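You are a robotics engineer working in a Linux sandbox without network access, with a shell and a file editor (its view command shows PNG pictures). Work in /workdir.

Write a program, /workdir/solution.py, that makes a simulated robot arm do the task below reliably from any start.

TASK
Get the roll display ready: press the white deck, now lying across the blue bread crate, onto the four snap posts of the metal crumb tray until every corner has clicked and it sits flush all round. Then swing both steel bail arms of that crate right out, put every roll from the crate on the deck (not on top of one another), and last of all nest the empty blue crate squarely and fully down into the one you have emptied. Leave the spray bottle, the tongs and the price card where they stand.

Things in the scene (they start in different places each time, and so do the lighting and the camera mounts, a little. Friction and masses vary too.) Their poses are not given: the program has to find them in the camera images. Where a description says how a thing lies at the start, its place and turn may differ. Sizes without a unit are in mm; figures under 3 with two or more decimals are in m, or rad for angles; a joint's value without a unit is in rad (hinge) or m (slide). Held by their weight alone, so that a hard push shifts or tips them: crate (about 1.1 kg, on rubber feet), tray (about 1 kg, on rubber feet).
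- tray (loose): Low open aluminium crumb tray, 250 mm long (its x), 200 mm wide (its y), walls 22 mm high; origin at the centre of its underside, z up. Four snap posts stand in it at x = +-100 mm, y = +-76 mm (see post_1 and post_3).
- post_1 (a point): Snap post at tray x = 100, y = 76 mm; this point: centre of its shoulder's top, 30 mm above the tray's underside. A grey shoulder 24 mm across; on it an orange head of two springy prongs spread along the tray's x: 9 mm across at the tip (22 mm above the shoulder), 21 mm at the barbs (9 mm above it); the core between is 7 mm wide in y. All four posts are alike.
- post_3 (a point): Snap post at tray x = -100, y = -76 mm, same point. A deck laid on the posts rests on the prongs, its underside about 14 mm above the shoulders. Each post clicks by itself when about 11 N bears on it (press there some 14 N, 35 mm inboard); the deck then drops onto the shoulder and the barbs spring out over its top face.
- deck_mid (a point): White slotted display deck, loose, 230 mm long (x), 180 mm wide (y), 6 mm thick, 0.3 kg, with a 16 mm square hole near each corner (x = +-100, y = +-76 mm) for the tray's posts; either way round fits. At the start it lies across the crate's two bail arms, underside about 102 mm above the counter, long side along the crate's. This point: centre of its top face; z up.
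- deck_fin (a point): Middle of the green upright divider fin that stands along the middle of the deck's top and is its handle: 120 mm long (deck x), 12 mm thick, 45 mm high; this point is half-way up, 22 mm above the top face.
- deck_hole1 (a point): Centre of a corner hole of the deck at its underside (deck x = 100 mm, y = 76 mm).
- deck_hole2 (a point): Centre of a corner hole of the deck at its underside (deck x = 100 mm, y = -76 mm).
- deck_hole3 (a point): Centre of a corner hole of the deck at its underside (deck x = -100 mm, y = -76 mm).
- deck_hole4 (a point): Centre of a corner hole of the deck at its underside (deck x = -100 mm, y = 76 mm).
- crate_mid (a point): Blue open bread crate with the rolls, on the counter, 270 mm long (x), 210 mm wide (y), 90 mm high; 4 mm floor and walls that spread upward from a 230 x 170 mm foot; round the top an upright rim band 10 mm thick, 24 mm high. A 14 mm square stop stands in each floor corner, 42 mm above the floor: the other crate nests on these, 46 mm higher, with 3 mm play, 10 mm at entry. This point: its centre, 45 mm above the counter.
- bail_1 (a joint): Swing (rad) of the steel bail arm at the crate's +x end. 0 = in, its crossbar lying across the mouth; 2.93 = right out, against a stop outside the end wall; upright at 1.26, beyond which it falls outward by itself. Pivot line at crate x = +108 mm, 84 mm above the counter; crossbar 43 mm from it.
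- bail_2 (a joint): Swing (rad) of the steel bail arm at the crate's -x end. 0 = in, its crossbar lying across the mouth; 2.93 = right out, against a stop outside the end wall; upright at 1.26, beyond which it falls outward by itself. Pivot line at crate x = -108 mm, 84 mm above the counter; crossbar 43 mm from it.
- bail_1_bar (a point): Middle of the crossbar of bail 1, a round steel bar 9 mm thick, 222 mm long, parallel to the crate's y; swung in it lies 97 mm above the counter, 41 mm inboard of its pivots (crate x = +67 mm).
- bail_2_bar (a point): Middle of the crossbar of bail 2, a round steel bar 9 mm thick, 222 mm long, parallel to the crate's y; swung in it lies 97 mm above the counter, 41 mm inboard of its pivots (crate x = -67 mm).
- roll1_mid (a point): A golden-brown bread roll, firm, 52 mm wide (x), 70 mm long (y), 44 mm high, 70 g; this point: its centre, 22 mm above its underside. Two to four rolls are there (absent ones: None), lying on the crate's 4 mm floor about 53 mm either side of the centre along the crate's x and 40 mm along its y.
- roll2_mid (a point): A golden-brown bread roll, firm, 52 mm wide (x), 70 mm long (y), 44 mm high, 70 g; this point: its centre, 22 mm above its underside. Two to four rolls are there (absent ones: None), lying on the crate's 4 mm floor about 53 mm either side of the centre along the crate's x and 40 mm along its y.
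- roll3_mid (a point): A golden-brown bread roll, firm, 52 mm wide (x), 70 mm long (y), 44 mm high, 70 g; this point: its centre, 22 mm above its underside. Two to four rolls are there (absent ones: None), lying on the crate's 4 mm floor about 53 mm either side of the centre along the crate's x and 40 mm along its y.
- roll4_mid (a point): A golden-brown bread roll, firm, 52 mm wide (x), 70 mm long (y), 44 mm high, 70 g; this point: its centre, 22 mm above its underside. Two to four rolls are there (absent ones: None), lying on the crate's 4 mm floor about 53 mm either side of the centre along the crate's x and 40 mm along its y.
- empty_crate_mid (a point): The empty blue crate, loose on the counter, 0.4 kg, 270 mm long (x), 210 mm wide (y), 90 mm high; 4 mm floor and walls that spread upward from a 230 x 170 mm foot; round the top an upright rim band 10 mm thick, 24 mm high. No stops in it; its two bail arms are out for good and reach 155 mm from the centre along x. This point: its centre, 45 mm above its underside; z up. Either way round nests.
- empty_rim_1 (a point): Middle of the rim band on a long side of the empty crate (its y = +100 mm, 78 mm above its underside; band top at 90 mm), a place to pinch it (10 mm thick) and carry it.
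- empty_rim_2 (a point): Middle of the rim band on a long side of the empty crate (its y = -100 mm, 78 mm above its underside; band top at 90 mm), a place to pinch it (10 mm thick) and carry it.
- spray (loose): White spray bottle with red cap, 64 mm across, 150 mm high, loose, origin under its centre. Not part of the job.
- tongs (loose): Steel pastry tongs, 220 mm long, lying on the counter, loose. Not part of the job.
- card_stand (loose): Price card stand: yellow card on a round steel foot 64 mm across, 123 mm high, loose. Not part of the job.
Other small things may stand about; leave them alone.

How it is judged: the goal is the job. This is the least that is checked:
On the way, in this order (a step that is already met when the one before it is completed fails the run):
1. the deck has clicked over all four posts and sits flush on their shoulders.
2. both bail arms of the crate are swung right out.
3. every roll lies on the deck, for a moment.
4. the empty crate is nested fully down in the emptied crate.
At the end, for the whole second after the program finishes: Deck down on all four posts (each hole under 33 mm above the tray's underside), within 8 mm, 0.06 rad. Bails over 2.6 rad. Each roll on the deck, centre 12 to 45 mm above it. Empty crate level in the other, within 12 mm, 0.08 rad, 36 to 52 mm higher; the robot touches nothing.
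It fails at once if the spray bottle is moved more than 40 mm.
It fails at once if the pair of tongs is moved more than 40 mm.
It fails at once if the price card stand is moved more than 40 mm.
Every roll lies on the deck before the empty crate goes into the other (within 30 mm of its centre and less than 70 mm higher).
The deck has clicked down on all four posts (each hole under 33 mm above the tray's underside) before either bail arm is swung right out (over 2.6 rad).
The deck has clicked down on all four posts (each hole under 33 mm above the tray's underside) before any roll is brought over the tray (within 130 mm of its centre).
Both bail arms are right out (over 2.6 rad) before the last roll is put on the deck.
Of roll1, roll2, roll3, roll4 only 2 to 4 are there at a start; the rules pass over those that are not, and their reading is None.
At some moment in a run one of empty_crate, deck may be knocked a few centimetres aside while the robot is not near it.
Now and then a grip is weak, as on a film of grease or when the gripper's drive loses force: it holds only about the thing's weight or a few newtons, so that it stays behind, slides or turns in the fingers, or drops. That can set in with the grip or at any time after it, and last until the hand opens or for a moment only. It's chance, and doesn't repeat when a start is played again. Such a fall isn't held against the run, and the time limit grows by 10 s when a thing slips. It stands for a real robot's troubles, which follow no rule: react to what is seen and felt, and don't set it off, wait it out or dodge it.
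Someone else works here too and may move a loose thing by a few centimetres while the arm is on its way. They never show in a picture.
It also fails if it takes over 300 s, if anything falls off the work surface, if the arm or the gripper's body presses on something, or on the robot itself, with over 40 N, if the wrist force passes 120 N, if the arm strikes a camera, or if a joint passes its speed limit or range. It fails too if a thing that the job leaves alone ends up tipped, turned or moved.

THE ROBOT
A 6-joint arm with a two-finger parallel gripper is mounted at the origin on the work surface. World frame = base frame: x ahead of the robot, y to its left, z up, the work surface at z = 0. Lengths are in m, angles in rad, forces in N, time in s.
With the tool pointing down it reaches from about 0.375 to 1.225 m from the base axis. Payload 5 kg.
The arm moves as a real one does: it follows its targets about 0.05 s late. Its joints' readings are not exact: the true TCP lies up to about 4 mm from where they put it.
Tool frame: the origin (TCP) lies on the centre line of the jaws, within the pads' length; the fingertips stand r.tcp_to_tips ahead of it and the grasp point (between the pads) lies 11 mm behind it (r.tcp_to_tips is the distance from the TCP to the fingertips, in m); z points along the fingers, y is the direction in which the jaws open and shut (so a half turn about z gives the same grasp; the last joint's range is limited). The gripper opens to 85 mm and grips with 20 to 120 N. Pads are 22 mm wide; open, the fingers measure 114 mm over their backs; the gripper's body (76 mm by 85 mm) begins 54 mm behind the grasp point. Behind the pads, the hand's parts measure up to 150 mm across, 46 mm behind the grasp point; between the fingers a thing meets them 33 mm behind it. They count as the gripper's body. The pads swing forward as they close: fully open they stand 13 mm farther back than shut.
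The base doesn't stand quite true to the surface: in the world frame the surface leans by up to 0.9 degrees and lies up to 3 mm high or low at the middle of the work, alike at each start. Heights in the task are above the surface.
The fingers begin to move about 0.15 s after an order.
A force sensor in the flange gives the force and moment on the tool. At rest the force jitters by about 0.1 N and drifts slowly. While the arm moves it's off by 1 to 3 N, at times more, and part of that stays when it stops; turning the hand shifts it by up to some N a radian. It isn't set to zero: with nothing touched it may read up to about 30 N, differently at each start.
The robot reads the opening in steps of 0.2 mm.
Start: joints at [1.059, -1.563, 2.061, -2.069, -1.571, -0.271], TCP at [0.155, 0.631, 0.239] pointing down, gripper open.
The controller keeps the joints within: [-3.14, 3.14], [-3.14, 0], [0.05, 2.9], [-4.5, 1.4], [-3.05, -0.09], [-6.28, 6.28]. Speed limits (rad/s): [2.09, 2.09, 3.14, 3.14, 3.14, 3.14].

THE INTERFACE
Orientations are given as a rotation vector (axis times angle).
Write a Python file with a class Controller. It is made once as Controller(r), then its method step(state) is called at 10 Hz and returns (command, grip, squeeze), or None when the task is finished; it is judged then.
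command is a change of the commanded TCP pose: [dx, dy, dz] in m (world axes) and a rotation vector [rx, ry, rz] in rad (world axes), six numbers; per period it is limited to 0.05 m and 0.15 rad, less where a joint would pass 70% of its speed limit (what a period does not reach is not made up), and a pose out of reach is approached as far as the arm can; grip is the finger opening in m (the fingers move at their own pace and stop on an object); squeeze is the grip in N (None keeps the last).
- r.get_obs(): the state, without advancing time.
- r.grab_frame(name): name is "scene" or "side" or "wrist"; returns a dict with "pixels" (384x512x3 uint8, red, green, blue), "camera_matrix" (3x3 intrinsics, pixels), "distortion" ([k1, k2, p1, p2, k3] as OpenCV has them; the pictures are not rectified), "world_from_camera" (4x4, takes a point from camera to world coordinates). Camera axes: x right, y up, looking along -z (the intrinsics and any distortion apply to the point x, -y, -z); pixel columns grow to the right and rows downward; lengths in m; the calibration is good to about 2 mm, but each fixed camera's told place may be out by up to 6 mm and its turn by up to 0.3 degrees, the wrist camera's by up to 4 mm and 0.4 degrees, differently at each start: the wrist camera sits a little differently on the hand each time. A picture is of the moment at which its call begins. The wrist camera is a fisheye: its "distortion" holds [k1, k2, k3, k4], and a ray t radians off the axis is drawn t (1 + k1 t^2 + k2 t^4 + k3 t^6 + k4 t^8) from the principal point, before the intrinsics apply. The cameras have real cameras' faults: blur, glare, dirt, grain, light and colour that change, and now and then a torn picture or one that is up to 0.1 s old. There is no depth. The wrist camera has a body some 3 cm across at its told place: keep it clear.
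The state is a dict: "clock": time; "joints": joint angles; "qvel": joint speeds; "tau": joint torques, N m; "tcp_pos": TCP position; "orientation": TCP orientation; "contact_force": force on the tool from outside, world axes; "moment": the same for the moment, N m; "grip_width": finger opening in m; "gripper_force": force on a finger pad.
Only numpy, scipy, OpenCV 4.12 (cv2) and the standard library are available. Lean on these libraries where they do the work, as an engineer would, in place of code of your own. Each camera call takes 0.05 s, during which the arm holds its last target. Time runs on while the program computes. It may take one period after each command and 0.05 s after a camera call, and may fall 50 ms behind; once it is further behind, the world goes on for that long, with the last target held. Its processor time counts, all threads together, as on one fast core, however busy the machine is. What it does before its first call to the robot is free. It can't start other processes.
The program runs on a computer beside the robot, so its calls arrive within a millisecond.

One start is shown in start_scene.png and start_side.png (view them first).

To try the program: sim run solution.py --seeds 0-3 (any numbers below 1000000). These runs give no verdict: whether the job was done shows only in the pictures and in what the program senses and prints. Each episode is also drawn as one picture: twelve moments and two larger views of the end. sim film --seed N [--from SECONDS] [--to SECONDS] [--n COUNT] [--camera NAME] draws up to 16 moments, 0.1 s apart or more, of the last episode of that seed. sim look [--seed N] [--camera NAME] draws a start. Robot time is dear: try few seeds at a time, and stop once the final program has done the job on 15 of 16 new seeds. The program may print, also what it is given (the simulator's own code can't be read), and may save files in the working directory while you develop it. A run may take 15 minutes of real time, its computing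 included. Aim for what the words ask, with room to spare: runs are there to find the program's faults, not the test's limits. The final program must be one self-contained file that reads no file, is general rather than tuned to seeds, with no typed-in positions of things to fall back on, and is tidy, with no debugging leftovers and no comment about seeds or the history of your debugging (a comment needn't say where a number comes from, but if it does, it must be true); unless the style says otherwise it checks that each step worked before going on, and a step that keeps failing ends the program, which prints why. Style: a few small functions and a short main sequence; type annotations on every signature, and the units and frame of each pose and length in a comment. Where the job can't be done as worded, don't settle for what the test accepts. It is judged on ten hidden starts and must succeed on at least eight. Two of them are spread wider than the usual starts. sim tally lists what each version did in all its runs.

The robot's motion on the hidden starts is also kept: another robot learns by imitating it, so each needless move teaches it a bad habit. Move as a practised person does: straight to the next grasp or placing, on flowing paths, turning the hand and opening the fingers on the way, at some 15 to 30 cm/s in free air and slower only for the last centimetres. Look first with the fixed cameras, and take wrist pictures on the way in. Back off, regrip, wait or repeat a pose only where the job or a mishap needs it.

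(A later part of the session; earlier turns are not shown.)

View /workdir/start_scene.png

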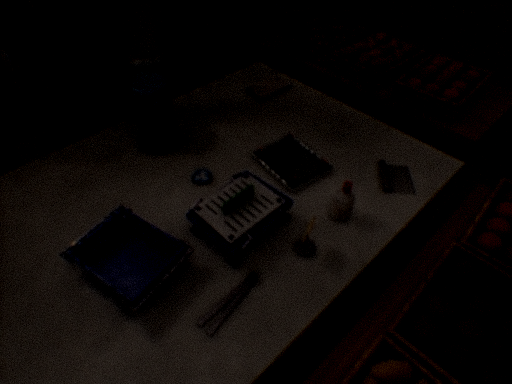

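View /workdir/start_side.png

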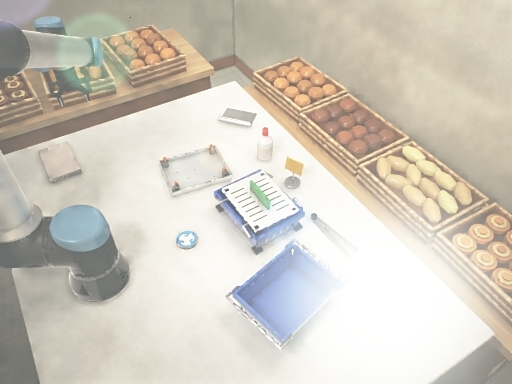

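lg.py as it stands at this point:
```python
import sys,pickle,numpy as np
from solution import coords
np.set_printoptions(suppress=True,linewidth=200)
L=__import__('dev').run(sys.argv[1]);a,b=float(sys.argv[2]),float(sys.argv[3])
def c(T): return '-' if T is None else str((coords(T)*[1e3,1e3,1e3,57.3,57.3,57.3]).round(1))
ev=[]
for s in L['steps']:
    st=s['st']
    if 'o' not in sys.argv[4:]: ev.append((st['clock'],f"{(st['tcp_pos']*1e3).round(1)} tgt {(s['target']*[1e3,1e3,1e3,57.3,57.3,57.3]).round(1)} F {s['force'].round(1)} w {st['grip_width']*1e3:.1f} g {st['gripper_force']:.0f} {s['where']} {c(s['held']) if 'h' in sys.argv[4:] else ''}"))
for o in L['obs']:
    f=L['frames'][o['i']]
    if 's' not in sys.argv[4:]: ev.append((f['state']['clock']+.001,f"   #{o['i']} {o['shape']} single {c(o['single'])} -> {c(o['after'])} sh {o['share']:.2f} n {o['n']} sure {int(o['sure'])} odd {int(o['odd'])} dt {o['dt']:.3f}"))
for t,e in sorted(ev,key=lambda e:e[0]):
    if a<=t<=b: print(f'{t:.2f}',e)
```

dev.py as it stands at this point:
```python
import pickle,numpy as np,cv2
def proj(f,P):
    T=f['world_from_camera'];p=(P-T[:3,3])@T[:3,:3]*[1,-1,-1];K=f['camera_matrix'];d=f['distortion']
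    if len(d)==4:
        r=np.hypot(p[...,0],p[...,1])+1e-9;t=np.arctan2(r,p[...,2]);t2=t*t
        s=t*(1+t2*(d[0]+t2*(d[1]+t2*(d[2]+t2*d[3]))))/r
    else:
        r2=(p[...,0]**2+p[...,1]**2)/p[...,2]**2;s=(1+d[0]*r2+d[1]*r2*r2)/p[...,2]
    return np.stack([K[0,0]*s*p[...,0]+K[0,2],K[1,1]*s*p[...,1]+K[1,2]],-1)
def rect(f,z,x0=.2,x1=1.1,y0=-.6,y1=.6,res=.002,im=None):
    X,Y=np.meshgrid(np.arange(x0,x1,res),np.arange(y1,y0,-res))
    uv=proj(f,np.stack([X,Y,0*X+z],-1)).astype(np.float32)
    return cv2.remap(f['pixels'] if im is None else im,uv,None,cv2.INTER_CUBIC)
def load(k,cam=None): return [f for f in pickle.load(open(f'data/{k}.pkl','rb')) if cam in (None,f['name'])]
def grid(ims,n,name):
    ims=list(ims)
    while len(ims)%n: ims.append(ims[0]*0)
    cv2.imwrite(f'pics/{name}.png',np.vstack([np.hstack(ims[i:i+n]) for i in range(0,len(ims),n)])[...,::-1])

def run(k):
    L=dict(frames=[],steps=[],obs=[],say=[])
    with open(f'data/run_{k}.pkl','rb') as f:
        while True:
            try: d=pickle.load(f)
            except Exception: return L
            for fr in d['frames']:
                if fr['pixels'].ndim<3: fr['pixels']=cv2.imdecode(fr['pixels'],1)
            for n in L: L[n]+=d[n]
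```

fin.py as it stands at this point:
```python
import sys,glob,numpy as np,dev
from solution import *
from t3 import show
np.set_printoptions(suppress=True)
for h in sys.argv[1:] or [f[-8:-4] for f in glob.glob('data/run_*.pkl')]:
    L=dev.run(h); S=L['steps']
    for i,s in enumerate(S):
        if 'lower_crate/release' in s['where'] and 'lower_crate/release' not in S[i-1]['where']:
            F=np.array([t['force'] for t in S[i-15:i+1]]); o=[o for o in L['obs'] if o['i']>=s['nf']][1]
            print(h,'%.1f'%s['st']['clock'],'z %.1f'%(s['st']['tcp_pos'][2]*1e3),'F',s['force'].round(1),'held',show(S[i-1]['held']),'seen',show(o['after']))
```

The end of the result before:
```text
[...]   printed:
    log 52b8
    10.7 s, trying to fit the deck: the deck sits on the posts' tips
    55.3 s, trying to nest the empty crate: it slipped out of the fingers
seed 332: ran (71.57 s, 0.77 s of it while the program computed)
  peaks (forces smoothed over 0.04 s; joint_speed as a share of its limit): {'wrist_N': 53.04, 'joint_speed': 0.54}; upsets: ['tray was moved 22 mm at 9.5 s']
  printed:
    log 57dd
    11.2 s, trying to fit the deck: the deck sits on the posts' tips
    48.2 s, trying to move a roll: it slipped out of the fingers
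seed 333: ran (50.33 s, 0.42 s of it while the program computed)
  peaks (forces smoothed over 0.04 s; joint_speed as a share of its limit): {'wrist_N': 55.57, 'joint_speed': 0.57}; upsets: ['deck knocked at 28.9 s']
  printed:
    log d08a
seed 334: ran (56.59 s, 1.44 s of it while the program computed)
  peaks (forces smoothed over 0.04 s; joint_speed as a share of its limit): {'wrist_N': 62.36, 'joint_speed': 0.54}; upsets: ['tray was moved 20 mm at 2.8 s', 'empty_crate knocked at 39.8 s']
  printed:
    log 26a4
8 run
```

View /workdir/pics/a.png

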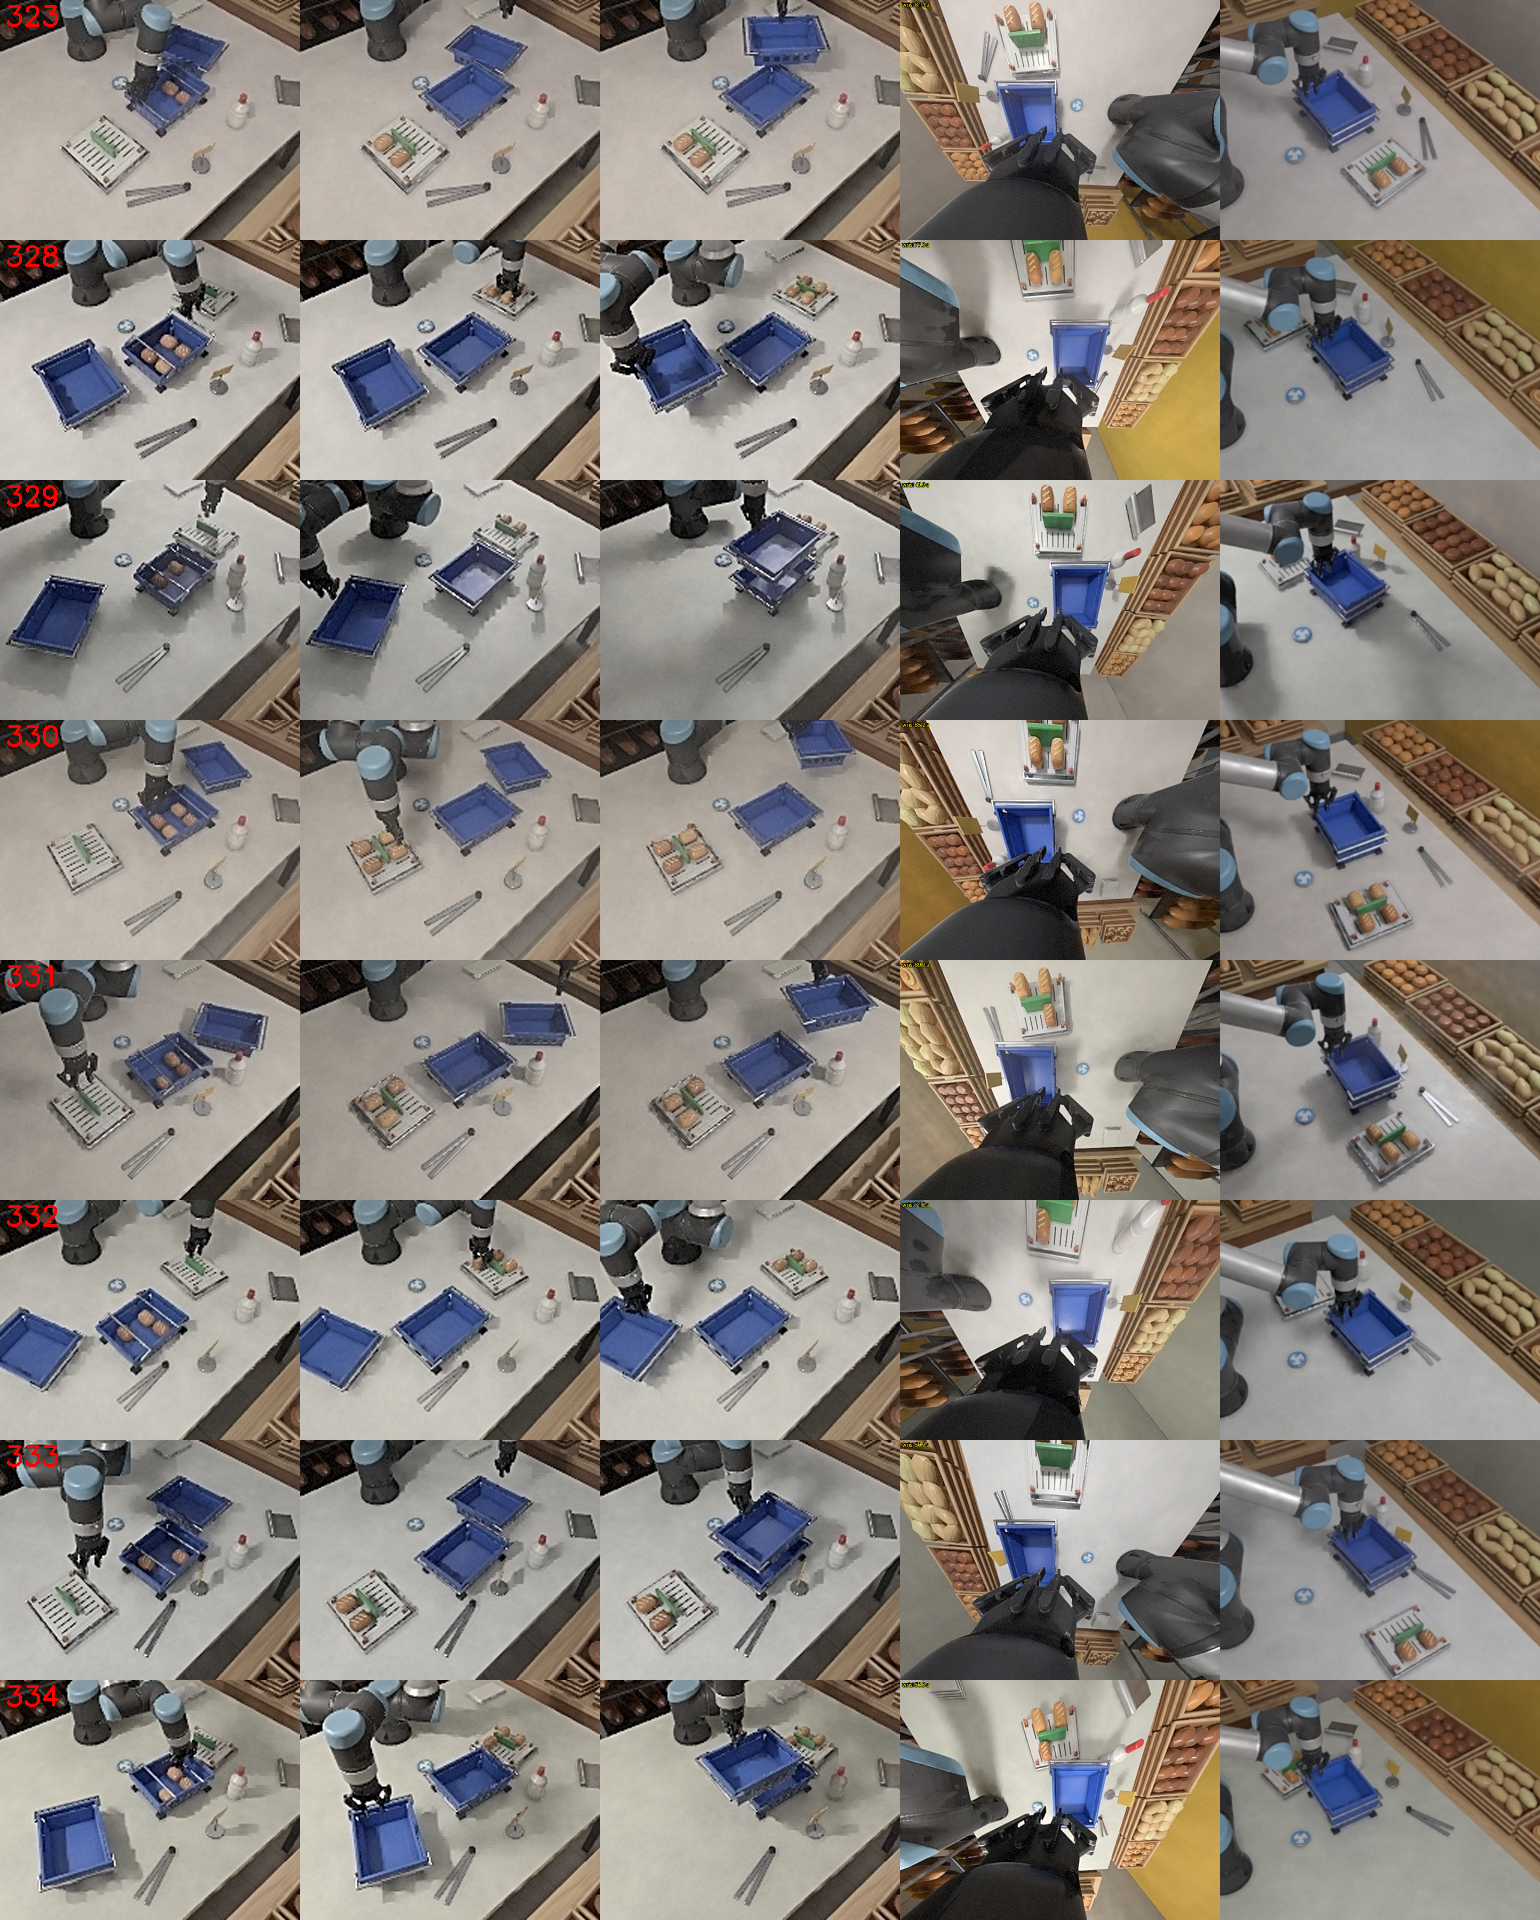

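```bash
cd /workdir && for a in "8639 40.6 41.4" "8639 47.1 47.9" "52b8 54.7 55.5" "5cf7 52.0 53.0" "57dd 47.4 48.4"; do python3 lg.py $a s | ./sq | sed 's/tgt \[[^]]*\]//' | cut -c1-130; echo; done; cat > t39.py <<'E'
import dev,glob
for f in glob.glob('data/run_*.pkl'):
    S=dev.run(f[-8:-4])['steps']
    for i,s in enumerate(S):
        if 'pinch' in s['where'] and 'roll' not in s['where'] and 'pinch' not in S[i+1]['where']:
            print(f[-8:-4],s['where'][:12],[(round(t['st']['grip_width']*1e3,1),round(t['st']['gripper_force'])) for t in S[i-2:i+5]])
E
python3 t39.py
```

```text
40.61 [341.7 420. 77.5]  F [1.7 0.3 13.1] w 7.4 g 135 /bring_crate/lift/move/run 
40.71 [340.7 419.4 80. ]  F [-0.9 1.2 -2.2] w 9.6 g 15 /bring_crate/lift/move/run 
40.86 [340.4 419.3 89.6]  F [-0.4 0.3 -1.3] w 9.6 g 10 /bring_crate/lift/move/run 
40.96 [340.5 419.3 106. ]  F [-0.2 1.6 -1.3] w 6.4 g 0 /bring_crate/lift/move/run 
41.11 [340.4 419.2 128.7]  F [-2. 1.4 -1.4] w 0.0 g 0 back_off/grip 
41.21 [341.8 420.2 136. ]  F [-0.1 1.2 2.5] w 0.0 g 0 back_off/grip 
41.31 [340.2 419.1 128.7]  F [-1.1 1.5 -0.5] w 5.9 g 0 back_off/grip 

47.18 [341.1 417.6 79.7]  F [-0.7 0.8 -2.8] w 8.6 g 73 /bring_crate/lift/move/run 
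47.33 [340.6 417.4 89.1]  F [-0.5 0.7 -4.1] w 8.4 g 61 /bring_crate/lift/move/run 
47.43 [340.7 417.4 105.5]  F [-0.1 0.7 -3.9] w 6.6 g 73 /bring_crate/lift/move/run 
47.58 [340.7 417.4 128.5]  F [-0.9 1.7 -2.2] w 0.0 g 0 back_off/grip 
47.68 [342.1 418.4 135.8]  F [0.6 0.4 1.5] w 0.0 g 0 back_off/grip 
47.78 [340.5 417.3 128.4]  F [-1.1 1.3 -0.6] w 5.9 g 0 back_off/grip 
47.88 [340.7 417.4 128.4]  F [-0.9 1.5 0. ] w 20.7 g 0 back_off/grip 

54.77 [539.6 451.2 129. ]  F [3.3 -3.3 -5.4] w 8.0 g 102 /bring_crate/lift/move/run 
54.87 [540.1 451.5 155. ]  F [3.9 -3.5 -3.5] w 8.0 g 102 /bring_crate/lift/move/run 
55.02 [539.7 451.3 180.1]  F [2.1 -2. -5.3] w 8.0 g 97 /bring_crate/lift/move/run 
55.12 [540.1 451.5 205.8]  F [3.1 -2.6 -2. ] w 9.4 g 29 /bring_crate/carry/move/run 
55.27 [539.7 447.9 228.1]  F [2.7 -2.7 0.1] w 4.9 g 0 back_off/grip 
55.37 [540.4 447. 233.8]  F [2.7 -3.5 2.4] w 0.0 g 0 back_off/grip 
55.47 [539.5 447.8 228. ]  F [2. -3.5 -0.2] w 5.9 g 0 back_off/grip 

52.00 [601.6 -50. 32.5]  F [4.3 -4.3 0.6] w 72.0 g 0 /take_roll/pinch/grip 
52.10 [601.6 -50.6 28.9]  F [4.4 -4.1 0.1] w 72.0 g 0 /take_roll/pinch/grip 
52.20 [601.6 -50.8 27.8]  F [4.4 -4. 0.4] w 66.2 g 0 /take_roll/pinch/grip 
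52.30 [601.9 -50.9 28.1]  F [3.6 -2.8 10.1] w 55.1 g 24 /take_roll/pinch/grip 
52.40 [602. -50.9 28.3]  F [3.6 -3.4 7.2] w 54.9 g 25 /take_roll/move/run 
52.50 [601.5 -50.1 31.2]  F [5.4 -4. -0.5] w 51.7 g 32 /take_roll/move/run 
52.60 [601.3 -48.4 40.9]  F [4.4 -3.1 -0.3] w 51.9 g 2 /take_roll/move/run 
52.70 [601.1 -45.7 57.2]  F [3.8 -3.8 0.4] w 51.7 g 0 /take_roll/move/run 
52.80 [600.9 -41.8 79.9]  F [4. -3.3 -0.2] w 36.7 g 0 back_off/grip 
52.90 [602.4 -41.1 87.2]  F [6. -3.4 2.8] w 20.9 g 0 back_off/grip 
53.00 [600.7 -41.7 79.9]  F [3.6 -3.7 0.1] w 18.7 g 0 back_off/grip 

47.47 [627.1 -40. 28.2]  F [-0.2 0.3 1.2] w 72.0 g 0 /take_roll/pinch/grip 
47.57 [627.1 -39.8 27.1]  F [-0.4 0.6 1.1] w 66.2 g 0 /take_roll/pinch/grip 
47.67 [627.4 -39.9 27.4]  F [-1.9 0.8 11.6] w 54.9 g 24 /take_roll/pinch/grip 
47.77 [627.5 -39.9 27.5]  F [-1.1 0.7 7.4] w 54.9 g 25 /take_roll/move/run 
47.87 [627.1 -40.4 30.5]  F [-0.2 0.8 -0.2] w 51.7 g 32 /take_roll/move/run 
47.97 [627.1 -41.9 40.2]  F [-0.7 -0.2 0.4] w 51.9 g 4 /take_roll/move/run 
48.07 [627.4 -44.6 56.5]  F [-0.6 0.5 1.4] w 51.9 g 2 /take_roll/move/run 
48.17 [627.9 -48.3 79.3]  F [-0.2 0.8 0.1] w 39.6 g 0 back_off/grip 
48.27 [629.7 -49.8 86.7]  F [-0.2 0. 4.5] w 23.6 g 0 back_off/grip 
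48.37 [627.7 -48.2 79.2]  F [0.5 0.3 0.4] w 21.5 g 0 back_off/grip 

d08a fit_deck/tak [(39.2, 0), (24.2, 0), (11.3, 68), (11.3, 68), (11.1, 68), (11.1, 68), (11.1, 68)]
d08a nest_crate/p [(30.1, 0), (15.2, 0), (7.8, 99), (7.8, 99), (7.8, 98), (7.8, 98), (7.8, 98)]
b183 fit_deck/tak [(39.2, 0), (24.2, 0), (11.3, 68), (11.3, 68), (11.3, 68), (11.3, 68), (11.3, 68)]
b183 nest_crate/p [(30.1, 0), (15.2, 3), (9.4, 98), (9.2, 98), (8.0, 150), (8.0, 149), (8.0, 149)]
8639 fit_deck/tak [(39.2, 0), (24.2, 0), (11.3, 68), (11.3, 68), (11.3, 68), (11.3, 68), (11.3, 68)]
8639 nest_crate/p [(30.1, 0), (15.2, 0), (7.4, 134), (7.4, 135), (9.6, 15), (9.6, 10), (6.4, 0)]
8639 nest_crate/p [(9.2, 98), (6.8, 169), (8.4, 87), (8.6, 82), (8.6, 73), (8.4, 61), (6.6, 73)]
8639 nest_crate/p [(30.1, 0), (15.2, 0), (7.2, 153), (7.2, 155), (7.2, 153), (7.2, 153), (7.2, 153)]
57dd fit_deck/tak [(39.2, 0), (24.2, 0), (11.3, 68), (11.3, 68), (11.3, 68), (11.3, 68), (11.3, 68)]
57dd nest_crate/p [(30.1, 0), (15.2, 0), (7.8, 99), (7.8, 99), (7.8, 98), (7.8, 98), (7.8, 98)]
26a4 fit_deck/tak [(39.2, 0), (24.2, 0), (11.3, 68), (11.3, 68), (11.3, 68), (11.3, 68), (11.3, 68)]
26a4 nest_crate/p [(30.1, 0), (15.2, 0), (8.0, 98), (8.0, 98), (8.0, 98), (8.0, 98), (8.0, 98)]
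592b fit_deck/tak [(39.2, 0), (24.2, 0), (11.3, 68), (11.3, 68), (11.3, 68), (11.3, 68), (11.3, 68)]
592b nest_crate/p [(30.1, 0), (15.2, 0), (8.0, 98), (8.0, 98), (8.0, 98), (8.0, 98), (8.0, 98)]
5cf7 fit_deck/tak [(39.2, 0), (24.2, 0), (11.3, 68), (11.3, 68), (11.3, 68), (11.3, 68), (11.3, 68)]
5cf7 nest_crate/p [(30.1, 0), (15.2, 0), (8.0, 98), (8.0, 98), (8.0, 98), (8.0, 98), (8.0, 98)]
52b8 fit_deck/tak [(39.2, 0), (24.2, 0), (11.3, 68), (11.3, 68), (11.3, 68), (11.3, 68), (11.3, 68)]
52b8 nest_crate/p [(30.1, 0), (15.2, 0), (8.0, 102), (8.0, 102), (8.0, 102), (8.0, 102), (8.0, 102)]
52b8 nest_crate/p [(30.1, 0), (15.2, 2), (8.0, 103), (8.0, 103), (8.0, 100), (8.0, 99), (8.0, 99)]
```

```bash
cd /workdir && python3 - <<'E'
import ast,re
src=open('solution.py').read(); t=ast.parse(src)
for n in ast.walk(t):
    if isinstance(n,ast.FunctionDef):
        a=n.args
        bad=[x.arg for x in a.args+a.kwonlyargs+([a.vararg] if a.vararg else []) if x.annotation is None and x.arg!='self']
        if bad or n.returns is None: print('annot',n.name,bad)
        if len(re.findall(r'\b'+n.name+r'\b',src))<2: print('unused',n.name)
        if n.end_lineno-n.lineno>30: print('long',n.name,n.end_lineno-n.lineno)
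for m in set(re.findall(r'\b[A-Z][A-Z_]{2,}\b',src)):
    if len(re.findall(r'\b'+m+r'\b',src))<2: print('unused const',m)
E
grep -n "print(\|open(\|seed" solution.py; wc -l solution.py; sed -n '/^class Job/,/# -------- the bails/p' solution.py
```

```text
unused __post_init__
unused const TCP
790:                print(f"{self.arm.state['clock']:.1f} s, trying to {name}: {mishap}")
1369:            print(f"Stopping: {mishap}")
1371 solution.py
class Job:
    """What is known of the scene, and the steps of the task."""

    def __init__(self, arm: Arm) -> None:
        self.arm = arm
        views = [arm.look(camera, frames=3) for camera in ("side", "scene")]
        deck = search_counter([FIN], views, DECK_ON_CRATE, [])
        empty = search_counter([replace(CRATE, tint=any_blue)], views, 0, [deck])
        tray = search_counter([HEADS, SHOULDERS, WALLS], views, 0, [deck, empty])
        self.tray = Track(HEADS, tray, lying(0.006, 0.01))
        self.deck = Track(SLOTS, deck, lying(0.008, 0.03))
        self.crate = Track(CRATE, at_height(deck, 0), lying(0.01, 0.02))
        self.empty = Track(CRATE, empty, lying(0.01, 0.02))
        self.troubled: set[str] = set()  # the steps that have had a mishap
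        self.careful = False             # the present step is one of them
        self.held: Held | None = None
        self.lost: Array | None = None   # last pose of a thing that has to be looked for
        self.waiting: list[Track] = []   # the rolls still to be moved
        self.rolls = 0                   # how many there were in all when one was last lifted
        self.tried: list[Array] = []     # spots already tried for the roll in hand, deck frame
        self.laid: list[Array] = []      # poses of the rolls on the deck, deck frame

    def run(self) -> Steps:
        """The main sequence."""
        yield from self.attempt("fit the deck", self.fit_deck)
        self.crate, self.empty = self.standing(self.crate), self.standing(self.empty)
        nearer = 1 if (inv(self.crate.frame) @ self.arm.goal)[0, 3] > 0 else -1
        for end in (nearer, -nearer):
            yield from self.attempt("swing a bail out", self.swing_bail, end)
        while self.waiting or not (yield from self.attempt("check the crate", self.crate_is_empty)):
            yield from self.attempt("move a roll", self.move_roll)
        yield from self.attempt("nest the empty crate", self.nest_crate)

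    def attempt(self, name: str, step: Callable[..., Steps], *args: Any) -> Steps:
        """Run a step, again after a mishap; a step that keeps failing ends the program."""
        for _ in range(TRIES):
            self.careful = name in self.troubled
            try:
                return (yield from step(*args))
            except Mishap as mishap:
                print(f"{self.arm.state['clock']:.1f} s, trying to {name}: {mishap}")
                self.troubled.add(name)
                yield from self.back_off()
        raise Mishap(f"could not {name} in {TRIES} tries")

    def back_off(self) -> Steps:
        """Rise clear of everything, opening the fingers first unless they hold something."""
        arm = self.arm
        arm.halt()
        if self.held is None:
            yield from arm.grip(float(np.clip(arm.width + 0.012, 0.035, 0.085)))
        arm.stroke(at_height(arm.goal, max(arm.goal[2, 3], 0.2)), EASY)
        while len(arm.plan) >= RAMP:
            yield

    # -------- looking

    def on_counter(self, frame: Array, height: float = 0.0) -> Array:
        """The pose set level, `height` m above the counter, whose plane the tray gives."""
        x, y, _, yaw = coords(inv(self.tray.frame) @ frame)[:4]
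        return self.tray.frame @ pose(x, y, height, yaw)

    def standing(self, crate: Track) -> Track:
        """A fresh track of a crate that stands on the counter."""
        return Track(CRATE, self.on_counter(crate.frame), lying(0.003, 0.005))

    def look(self) -> View:
        """A wrist picture. It updates the pose of what is held, and masks that and laid rolls."""
        view, held = self.arm.look(), self.held
        for roll in self.laid:
            view = view.without(self.deck.frame @ roll, ROLL_BULK)
        if held and held.shape is SLOTS:
            held.observe(view)
        elif held and held.shape is CRATE and apart(view.hand @ held.frame, self.crate.frame) > 0.3:
            held.observe(view.without(self.crate.frame, CRATE_BULK))  # blue on blue shows no edges
        if held:
            bulk = {SLOTS: DECK_BULK, CRATE: CRATE_BULK}.get(held.shape, ROLL_BULK)
            view = view.without(view.hand @ held.frame, bulk)
        return view

    def confirm(self, track: Track) -> Steps:
        """Look until two pictures agree on where the thing is."""
        for _ in range(8):
            observe(track, self.look())
            if track.sure:
                return
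            yield
        self.lost = track.frame
        raise Mishap("it is not to be seen where it should be")

    def watch(self, see: Callable[[View], None], goal: Callable[[], Array] | None = None,
              within: float = 1.0, every: int = 2) -> Callable[[], None]:
        """A watcher that looks `every` so many periods in a stroke's last `within` m and steers."""
        due = 0.0

        def watcher() -> None:
            nonlocal due
            if self.arm.state["clock"] >= due and apart(self.arm.hand, self.arm.goal) < within:
                due = self.arm.state["clock"] + every * PERIOD
                see(self.look())
                if goal:
                    self.arm.steer(goal())
        return watcher

    def look_from_above(self, spot: Array) -> Steps:
        """Returns a picture taken with the camera high over the pose `spot`."""
        camera = pose(*spot[:2, 3], 0.28, coords(self.arm.goal)[3])
        yield from self.arm.move(camera @ pose(x=-0.09))
        yield from self.arm.run()
        return self.look()

    def find_again(self, shape: Shape, heights: Sequence[float]) -> Steps:
        """Returns a fresh track of the lost deck or crate, which lies at one of `heights` m."""
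        for x, y in ((0, 0), (0.08, 0.08), (-0.08, -0.08)):
            near = pose(x, y) @ self.lost
            view = yield from self.look_from_above(near)
            frame = search_fallen(shape, view, near, heights, self.crate.frame)
            if frame is not None:
                self.lost = None
                return Track(shape, frame, lying(0.01, 0.05))
        raise Mishap("it cannot be found again")

    def find_tray(self) -> Steps:
        """Turn on the spot until a wrist picture shows the posts; returns the tray's pose."""
        for _ in range(6):
            yield from self.arm.run()
            tray = search_ahead(self.look())
            if tray is not None:
                return tray
            self.arm.stroke(self.arm.goal @ pose(yaw=np.pi / 3), FAST)
        raise Mishap("the tray cannot be found")

    # -------- reaching, holding and carrying

    def reach(self, track: Track, grasp: Callable[[], Array], opening: float,
              standoffs: Sequence[float], also: Sequence[Track] = ()) -> Steps:
        """Bring the hand, `opening` m wide, to the pose `grasp` by way of `standoffs` m behind it.

        The thing may be moved at any time, so the hand passes each standoff only once a picture
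        has confirmed its pose. The tracks `also` are updated from the same pictures.
        """
        arm = self.arm

        def see(view: View) -> None:
            observe(track, view)
            for other in also if apart(view.hand, track.frame) < 0.06 else ():
                observe(other, view)

        def hover() -> Array:
            return grasp() @ pose(z=standoff)
        arm.opening, within = opening, 0.12 if track.shape in ROLLS else 0.22
        for standoff, speed in zip(standoffs, (FAST, 2 * SLOW if self.careful else EASY)):
            yield from arm.move(hover(), speed, self.watch(see, hover, within))
            while not track.sure or apart(arm.hand, arm.goal) > 0.025:
                yield
                yield from self.confirm(track)
                arm.steer(hover())
        yield from arm.move(grasp(), SLOW if self.careful else 0.12)
        yield from arm.run(1)

    def pinch(self, track: Track, thickness: float, squeeze: float) -> Steps:
        """Close the fingers on a part of the thing that is `thickness` m thick."""
        arm = self.arm
        yield from arm.grip(0.0, squeeze)
        if not 0.6 * thickness < arm.width < 1.3 * thickness + 0.003:
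            self.lost = track.frame
            raise Mishap(f"the fingers closed to {arm.width * 1000:.0f} mm")
        patience = 12 if self.careful else 4  # the last mishap may have been a false alarm
        self.held = Held(track.shape, inv(arm.hand) @ track.frame, arm.width, patience)

    def check_hold(self) -> None:
        """A watcher: the thing must still be in the fingers, and not askew."""
        if self.arm.width < 0.75 * self.held.width:
            self.lost, self.held = self.arm.hand @ self.held.frame, None
            raise Mishap("it slipped out of the fingers")
        if self.held.askew:
            raise Mishap("it has turned in the fingers")

    def hand_for(self, frame: Array) -> Array:
        """The hand pose that puts the thing in the fingers at `frame`."""
        return frame @ inv(self.held.frame)

    def carry(self, place: Callable[[], Array], speed: float, to: Track | None = None) -> Steps:
        """Take what is held towards the pose `place`, keeping an eye on it and the track `to`."""
        def goal() -> Array:
            return self.hand_for(place())

        def see(view: View) -> None:
            if to and apart(view.hand @ self.held.frame, to.frame) > 0.09:
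                observe(to, view)
        watcher = self.watch(see, goal, every=1 if to is self.tray else 2)
        yield from self.arm.move(goal(), speed, self.check_hold, watcher)

    def lift(self, height: float, speed: float, to: Track) -> Steps:
        """Raise the thing in the fingers to world height `height` m, looking ahead at `to`."""
        arm = self.arm
        rise = max(height - (arm.goal @ self.held.frame)[2, 3], 0)
        yield from arm.move(raised(arm.goal, rise), speed, self.check_hold,
                            self.watch(lambda view: observe(to, view)))

    def step_back(self, over: Array) -> Steps:
        """Carry what is held to above `over`, from where it no longer hides its destination."""
        frame = at_height(self.arm.goal @ self.held.frame, OVER_ALL)
        frame[:2, 3] = over[:2, 3]
        yield from self.carry(lambda: frame, FAST)

    def put_back(self, origin: Array) -> Steps:
        """Set what hangs askew down at the pose it came from, so that it can be gripped afresh."""
        arm = self.arm
        yield from arm.move(at_height(origin @ inv(self.held.gripped), arm.goal[2, 3]), EASY)
        yield from arm.run()
        arm.tare()
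        yield from arm.press(15, arm.hand[2, 3] - 0.03, 0.03)
        self.lost = origin
        yield from self.release(0.06, 0.1)

    def set_down(self, limit: float, depth: float, speed: float) -> Steps:
        """Finish the plan, then lower what is held as Arm.press() does; returns its pose."""
        yield from self.arm.run(0, self.check_hold)
        self.arm.tare()
        yield from self.arm.press(limit, depth, speed)
        self.check_hold()
        return self.arm.hand @ self.held.frame

    def release(self, opening: float, rise: float) -> Steps:
        """Open the fingers to `opening` m and go up by `rise` m."""
        self.held = None
        self.arm.halt()
        yield from self.arm.grip(opening)
        yield from self.arm.move(raised(self.arm.goal, rise))

    # -------- the deck

    def fit_deck(self) -> Steps:
        """Get the deck clicked down on the posts, from wherever an earlier try has left it."""
        if self.held and self.held.askew:
            yield from self.put_back(self.deck.frame)
        if self.lost is not None:
            self.deck = yield from self.find_again(SLOTS, (DECK_ON_CRATE, .055, .08, .03, .006))
        if self.held is None and not self.deck_on_posts():
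            yield from self.take_deck()
        if self.held:
            if self.careful:  # the tray may have been moved too
                yield from self.step_back(self.crate.frame)
                tray = self.tray.frame if self.tray.sightings else (yield from self.find_tray())
                self.tray = Track(HEADS, tray, lying(0.003, 0.005))
            yield from self.bring_deck()
            yield from self.snap_deck()
        yield from self.seat_corners()

    def deck_on_posts(self) -> bool:
        x, y, z, yaw = coords(inv(self.tray.frame) @ self.deck.frame)[:4]
        return np.hypot(x, y) < 0.007 and abs(np.sin(yaw)) < 0.04 and z < POST_TIPS - 0.004

    def take_deck(self) -> Steps:
        """Grip the fin with the camera facing the tray, which is then in sight while lifting."""
        towards = (self.tray.frame - self.crate.frame)[:3, 3]
        grasps = both_ways(pose(z=0.013))  # hand poses, deck frame
        grasp = max(grasps, key=lambda g: (self.deck.frame @ g)[:3, 0] @ towards)
        yield from self.reach(self.deck, lambda: self.deck.frame @ grasp, 0.045, (0.11, 0.055),
                              also=(self.tray, self.crate))
        yield from self.pinch(self.deck, 0.012, 70)
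        yield from self.lift(OVER_ALL + 0.015, EASY, self.tray)

    def bring_deck(self) -> Steps:
        """Carry the deck to just above the posts, measuring both and the camera's mount."""
        arm = self.arm

        def cost(turn: Array) -> float:  # the deck hides less on the side where the camera sits
            hand = self.hand_for(self.tray.frame @ turn)
            return arm.effort(hand) + 0.5 * np.sign(hand[:3, 1] @ (hand - arm.hand)[:3, 3])

        def above(height: float) -> Array:  # the deck's pose with its top `height` m over the tray
            return self.tray.frame @ turn @ pose(z=height)
        turn = min(both_ways(pose()), key=cost)
        squared = self.hand_for(above(0))
        squared[:3, 3] = arm.goal[:3, 3]
        arm.stroke(squared, FAST)  # turned first, the last pictures are taken at the final heading
        yield from arm.run(10, self.check_hold, self.watch(lambda view: observe(self.tray, view)))
        yield from self.carry(lambda: self.clear_of_crate(above(OVER_ALL)), FAST, self.tray)
        if not self.tray.sightings:
            raise Mishap("the tray's posts were not seen")
        if np.allclose(arm.mount, np.eye(4)):
            arm.mount = adjust([self.deck, self.tray], arm.mount, free_mount=True)
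        self.tray = Track(HEADS, self.tray.frame, np.array([.01, .01, 3e-4, 1e-3, 1e-3, .003]),
                          self.tray.sightings[-3:])
        adjust([self.tray], arm.mount)
        low = above(POST_TIPS + 0.007)
        yield from self.carry(lambda: self.clear_of_crate(low), FAST)
        if apart(self.clear_of_crate(low), low) > 0:
            yield from self.slide_in(low)

    def clear_of_crate(self, deck: Array) -> Array:
        """This deck pose, shifted if the deck could catch on the crate's rim as it goes down."""
        rim, edge = apply(self.crate.frame, CRATE.parts[0][:4]), apply(deck, DECK_BULK)
        frames = (deck, self.crate.frame)
        axes = [sign * frame[:3, i] for frame, i, sign in product(frames, (0, 1), (1, -1))]
        gaps = [min(edge[:, :2] @ axis[:2]) - max(rim[:, :2] @ axis[:2]) for axis in axes]
        room = (0.006 if self.crate.sightings else 0.02) + 0.008 * self.careful  # m
        return pose(*axes[np.argmax(gaps)] * max(0, room - max(gaps))) @ deck

    def slide_in(self, deck: Array) -> Steps:
        """Move the deck sideways to this pose under the crate's rim; it may nudge the crate."""
        arm = self.arm
        yield from arm.run(0, self.check_hold)
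        arm.tare()
        heading = unit((self.hand_for(deck) - arm.goal)[:3, 3])
        arm.stroke(self.hand_for(deck), SLOW)
        yield from arm.run(0, self.check_hold, bump=45)
        if arm.force @ heading < -4:  # the crate is in the way: make a little room
            for beyond in (0.004, 0):
                arm.stroke(pose(*heading * beyond) @ self.hand_for(deck), SLOW)
                yield from arm.run(0, self.check_hold, bump=45)

    def snap_deck(self) -> Steps:
        """Lower the deck onto the prongs, then push with more force than all four take."""
        arm = self.arm
        deck = yield from self.set_down(18, 0.04, 0.025)
        if (inv(self.tray.frame) @ deck)[2, 3] > POST_TIPS - 0.0075:
            raise Mishap("the deck sits on the posts' tips")
        yield from arm.press(55, 0.025, 0.015)
        self.deck = Track(SLOTS, arm.hand @ self.held.frame, lying(0.01, 0.05))
        yield from self.release(0.04, 0.125)

    def seat_corners(self) -> Steps:
        """See that every corner is down, and press with shut fingers beside any that is not."""
        arm = self.arm
        for _ in range(6):
            yield from self.confirm(self.deck)
            if not self.deck_on_posts():
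                raise Mishap("the deck is not on the posts")
            in_tray = inv(self.tray.frame) @ self.deck.frame
            height, x, y = max(((in_tray @ pose(*corner))[2, 3], *corner) for corner in CORNERS)
            if height < DECK_ON_TRAY + 0.0045:
                return
            spot = self.deck.frame @ pose(0.76 * x, 0.68 * y, 0.016)
            spot = pose(*spot[:3, 3], coords(arm.goal)[3])
            arm.opening = 0.0
            yield from arm.move(raised(spot, 0.09))
            yield from arm.move(spot, EASY)
            yield from arm.run()
            arm.tare()
            yield from arm.press(24, 0.035, 0.02)
            self.deck = Track(SLOTS, self.deck.frame, self.deck.play)
            yield from self.release(0.0, 0.13)
        raise Mishap("a corner will not click")

    # -------- the bails
```

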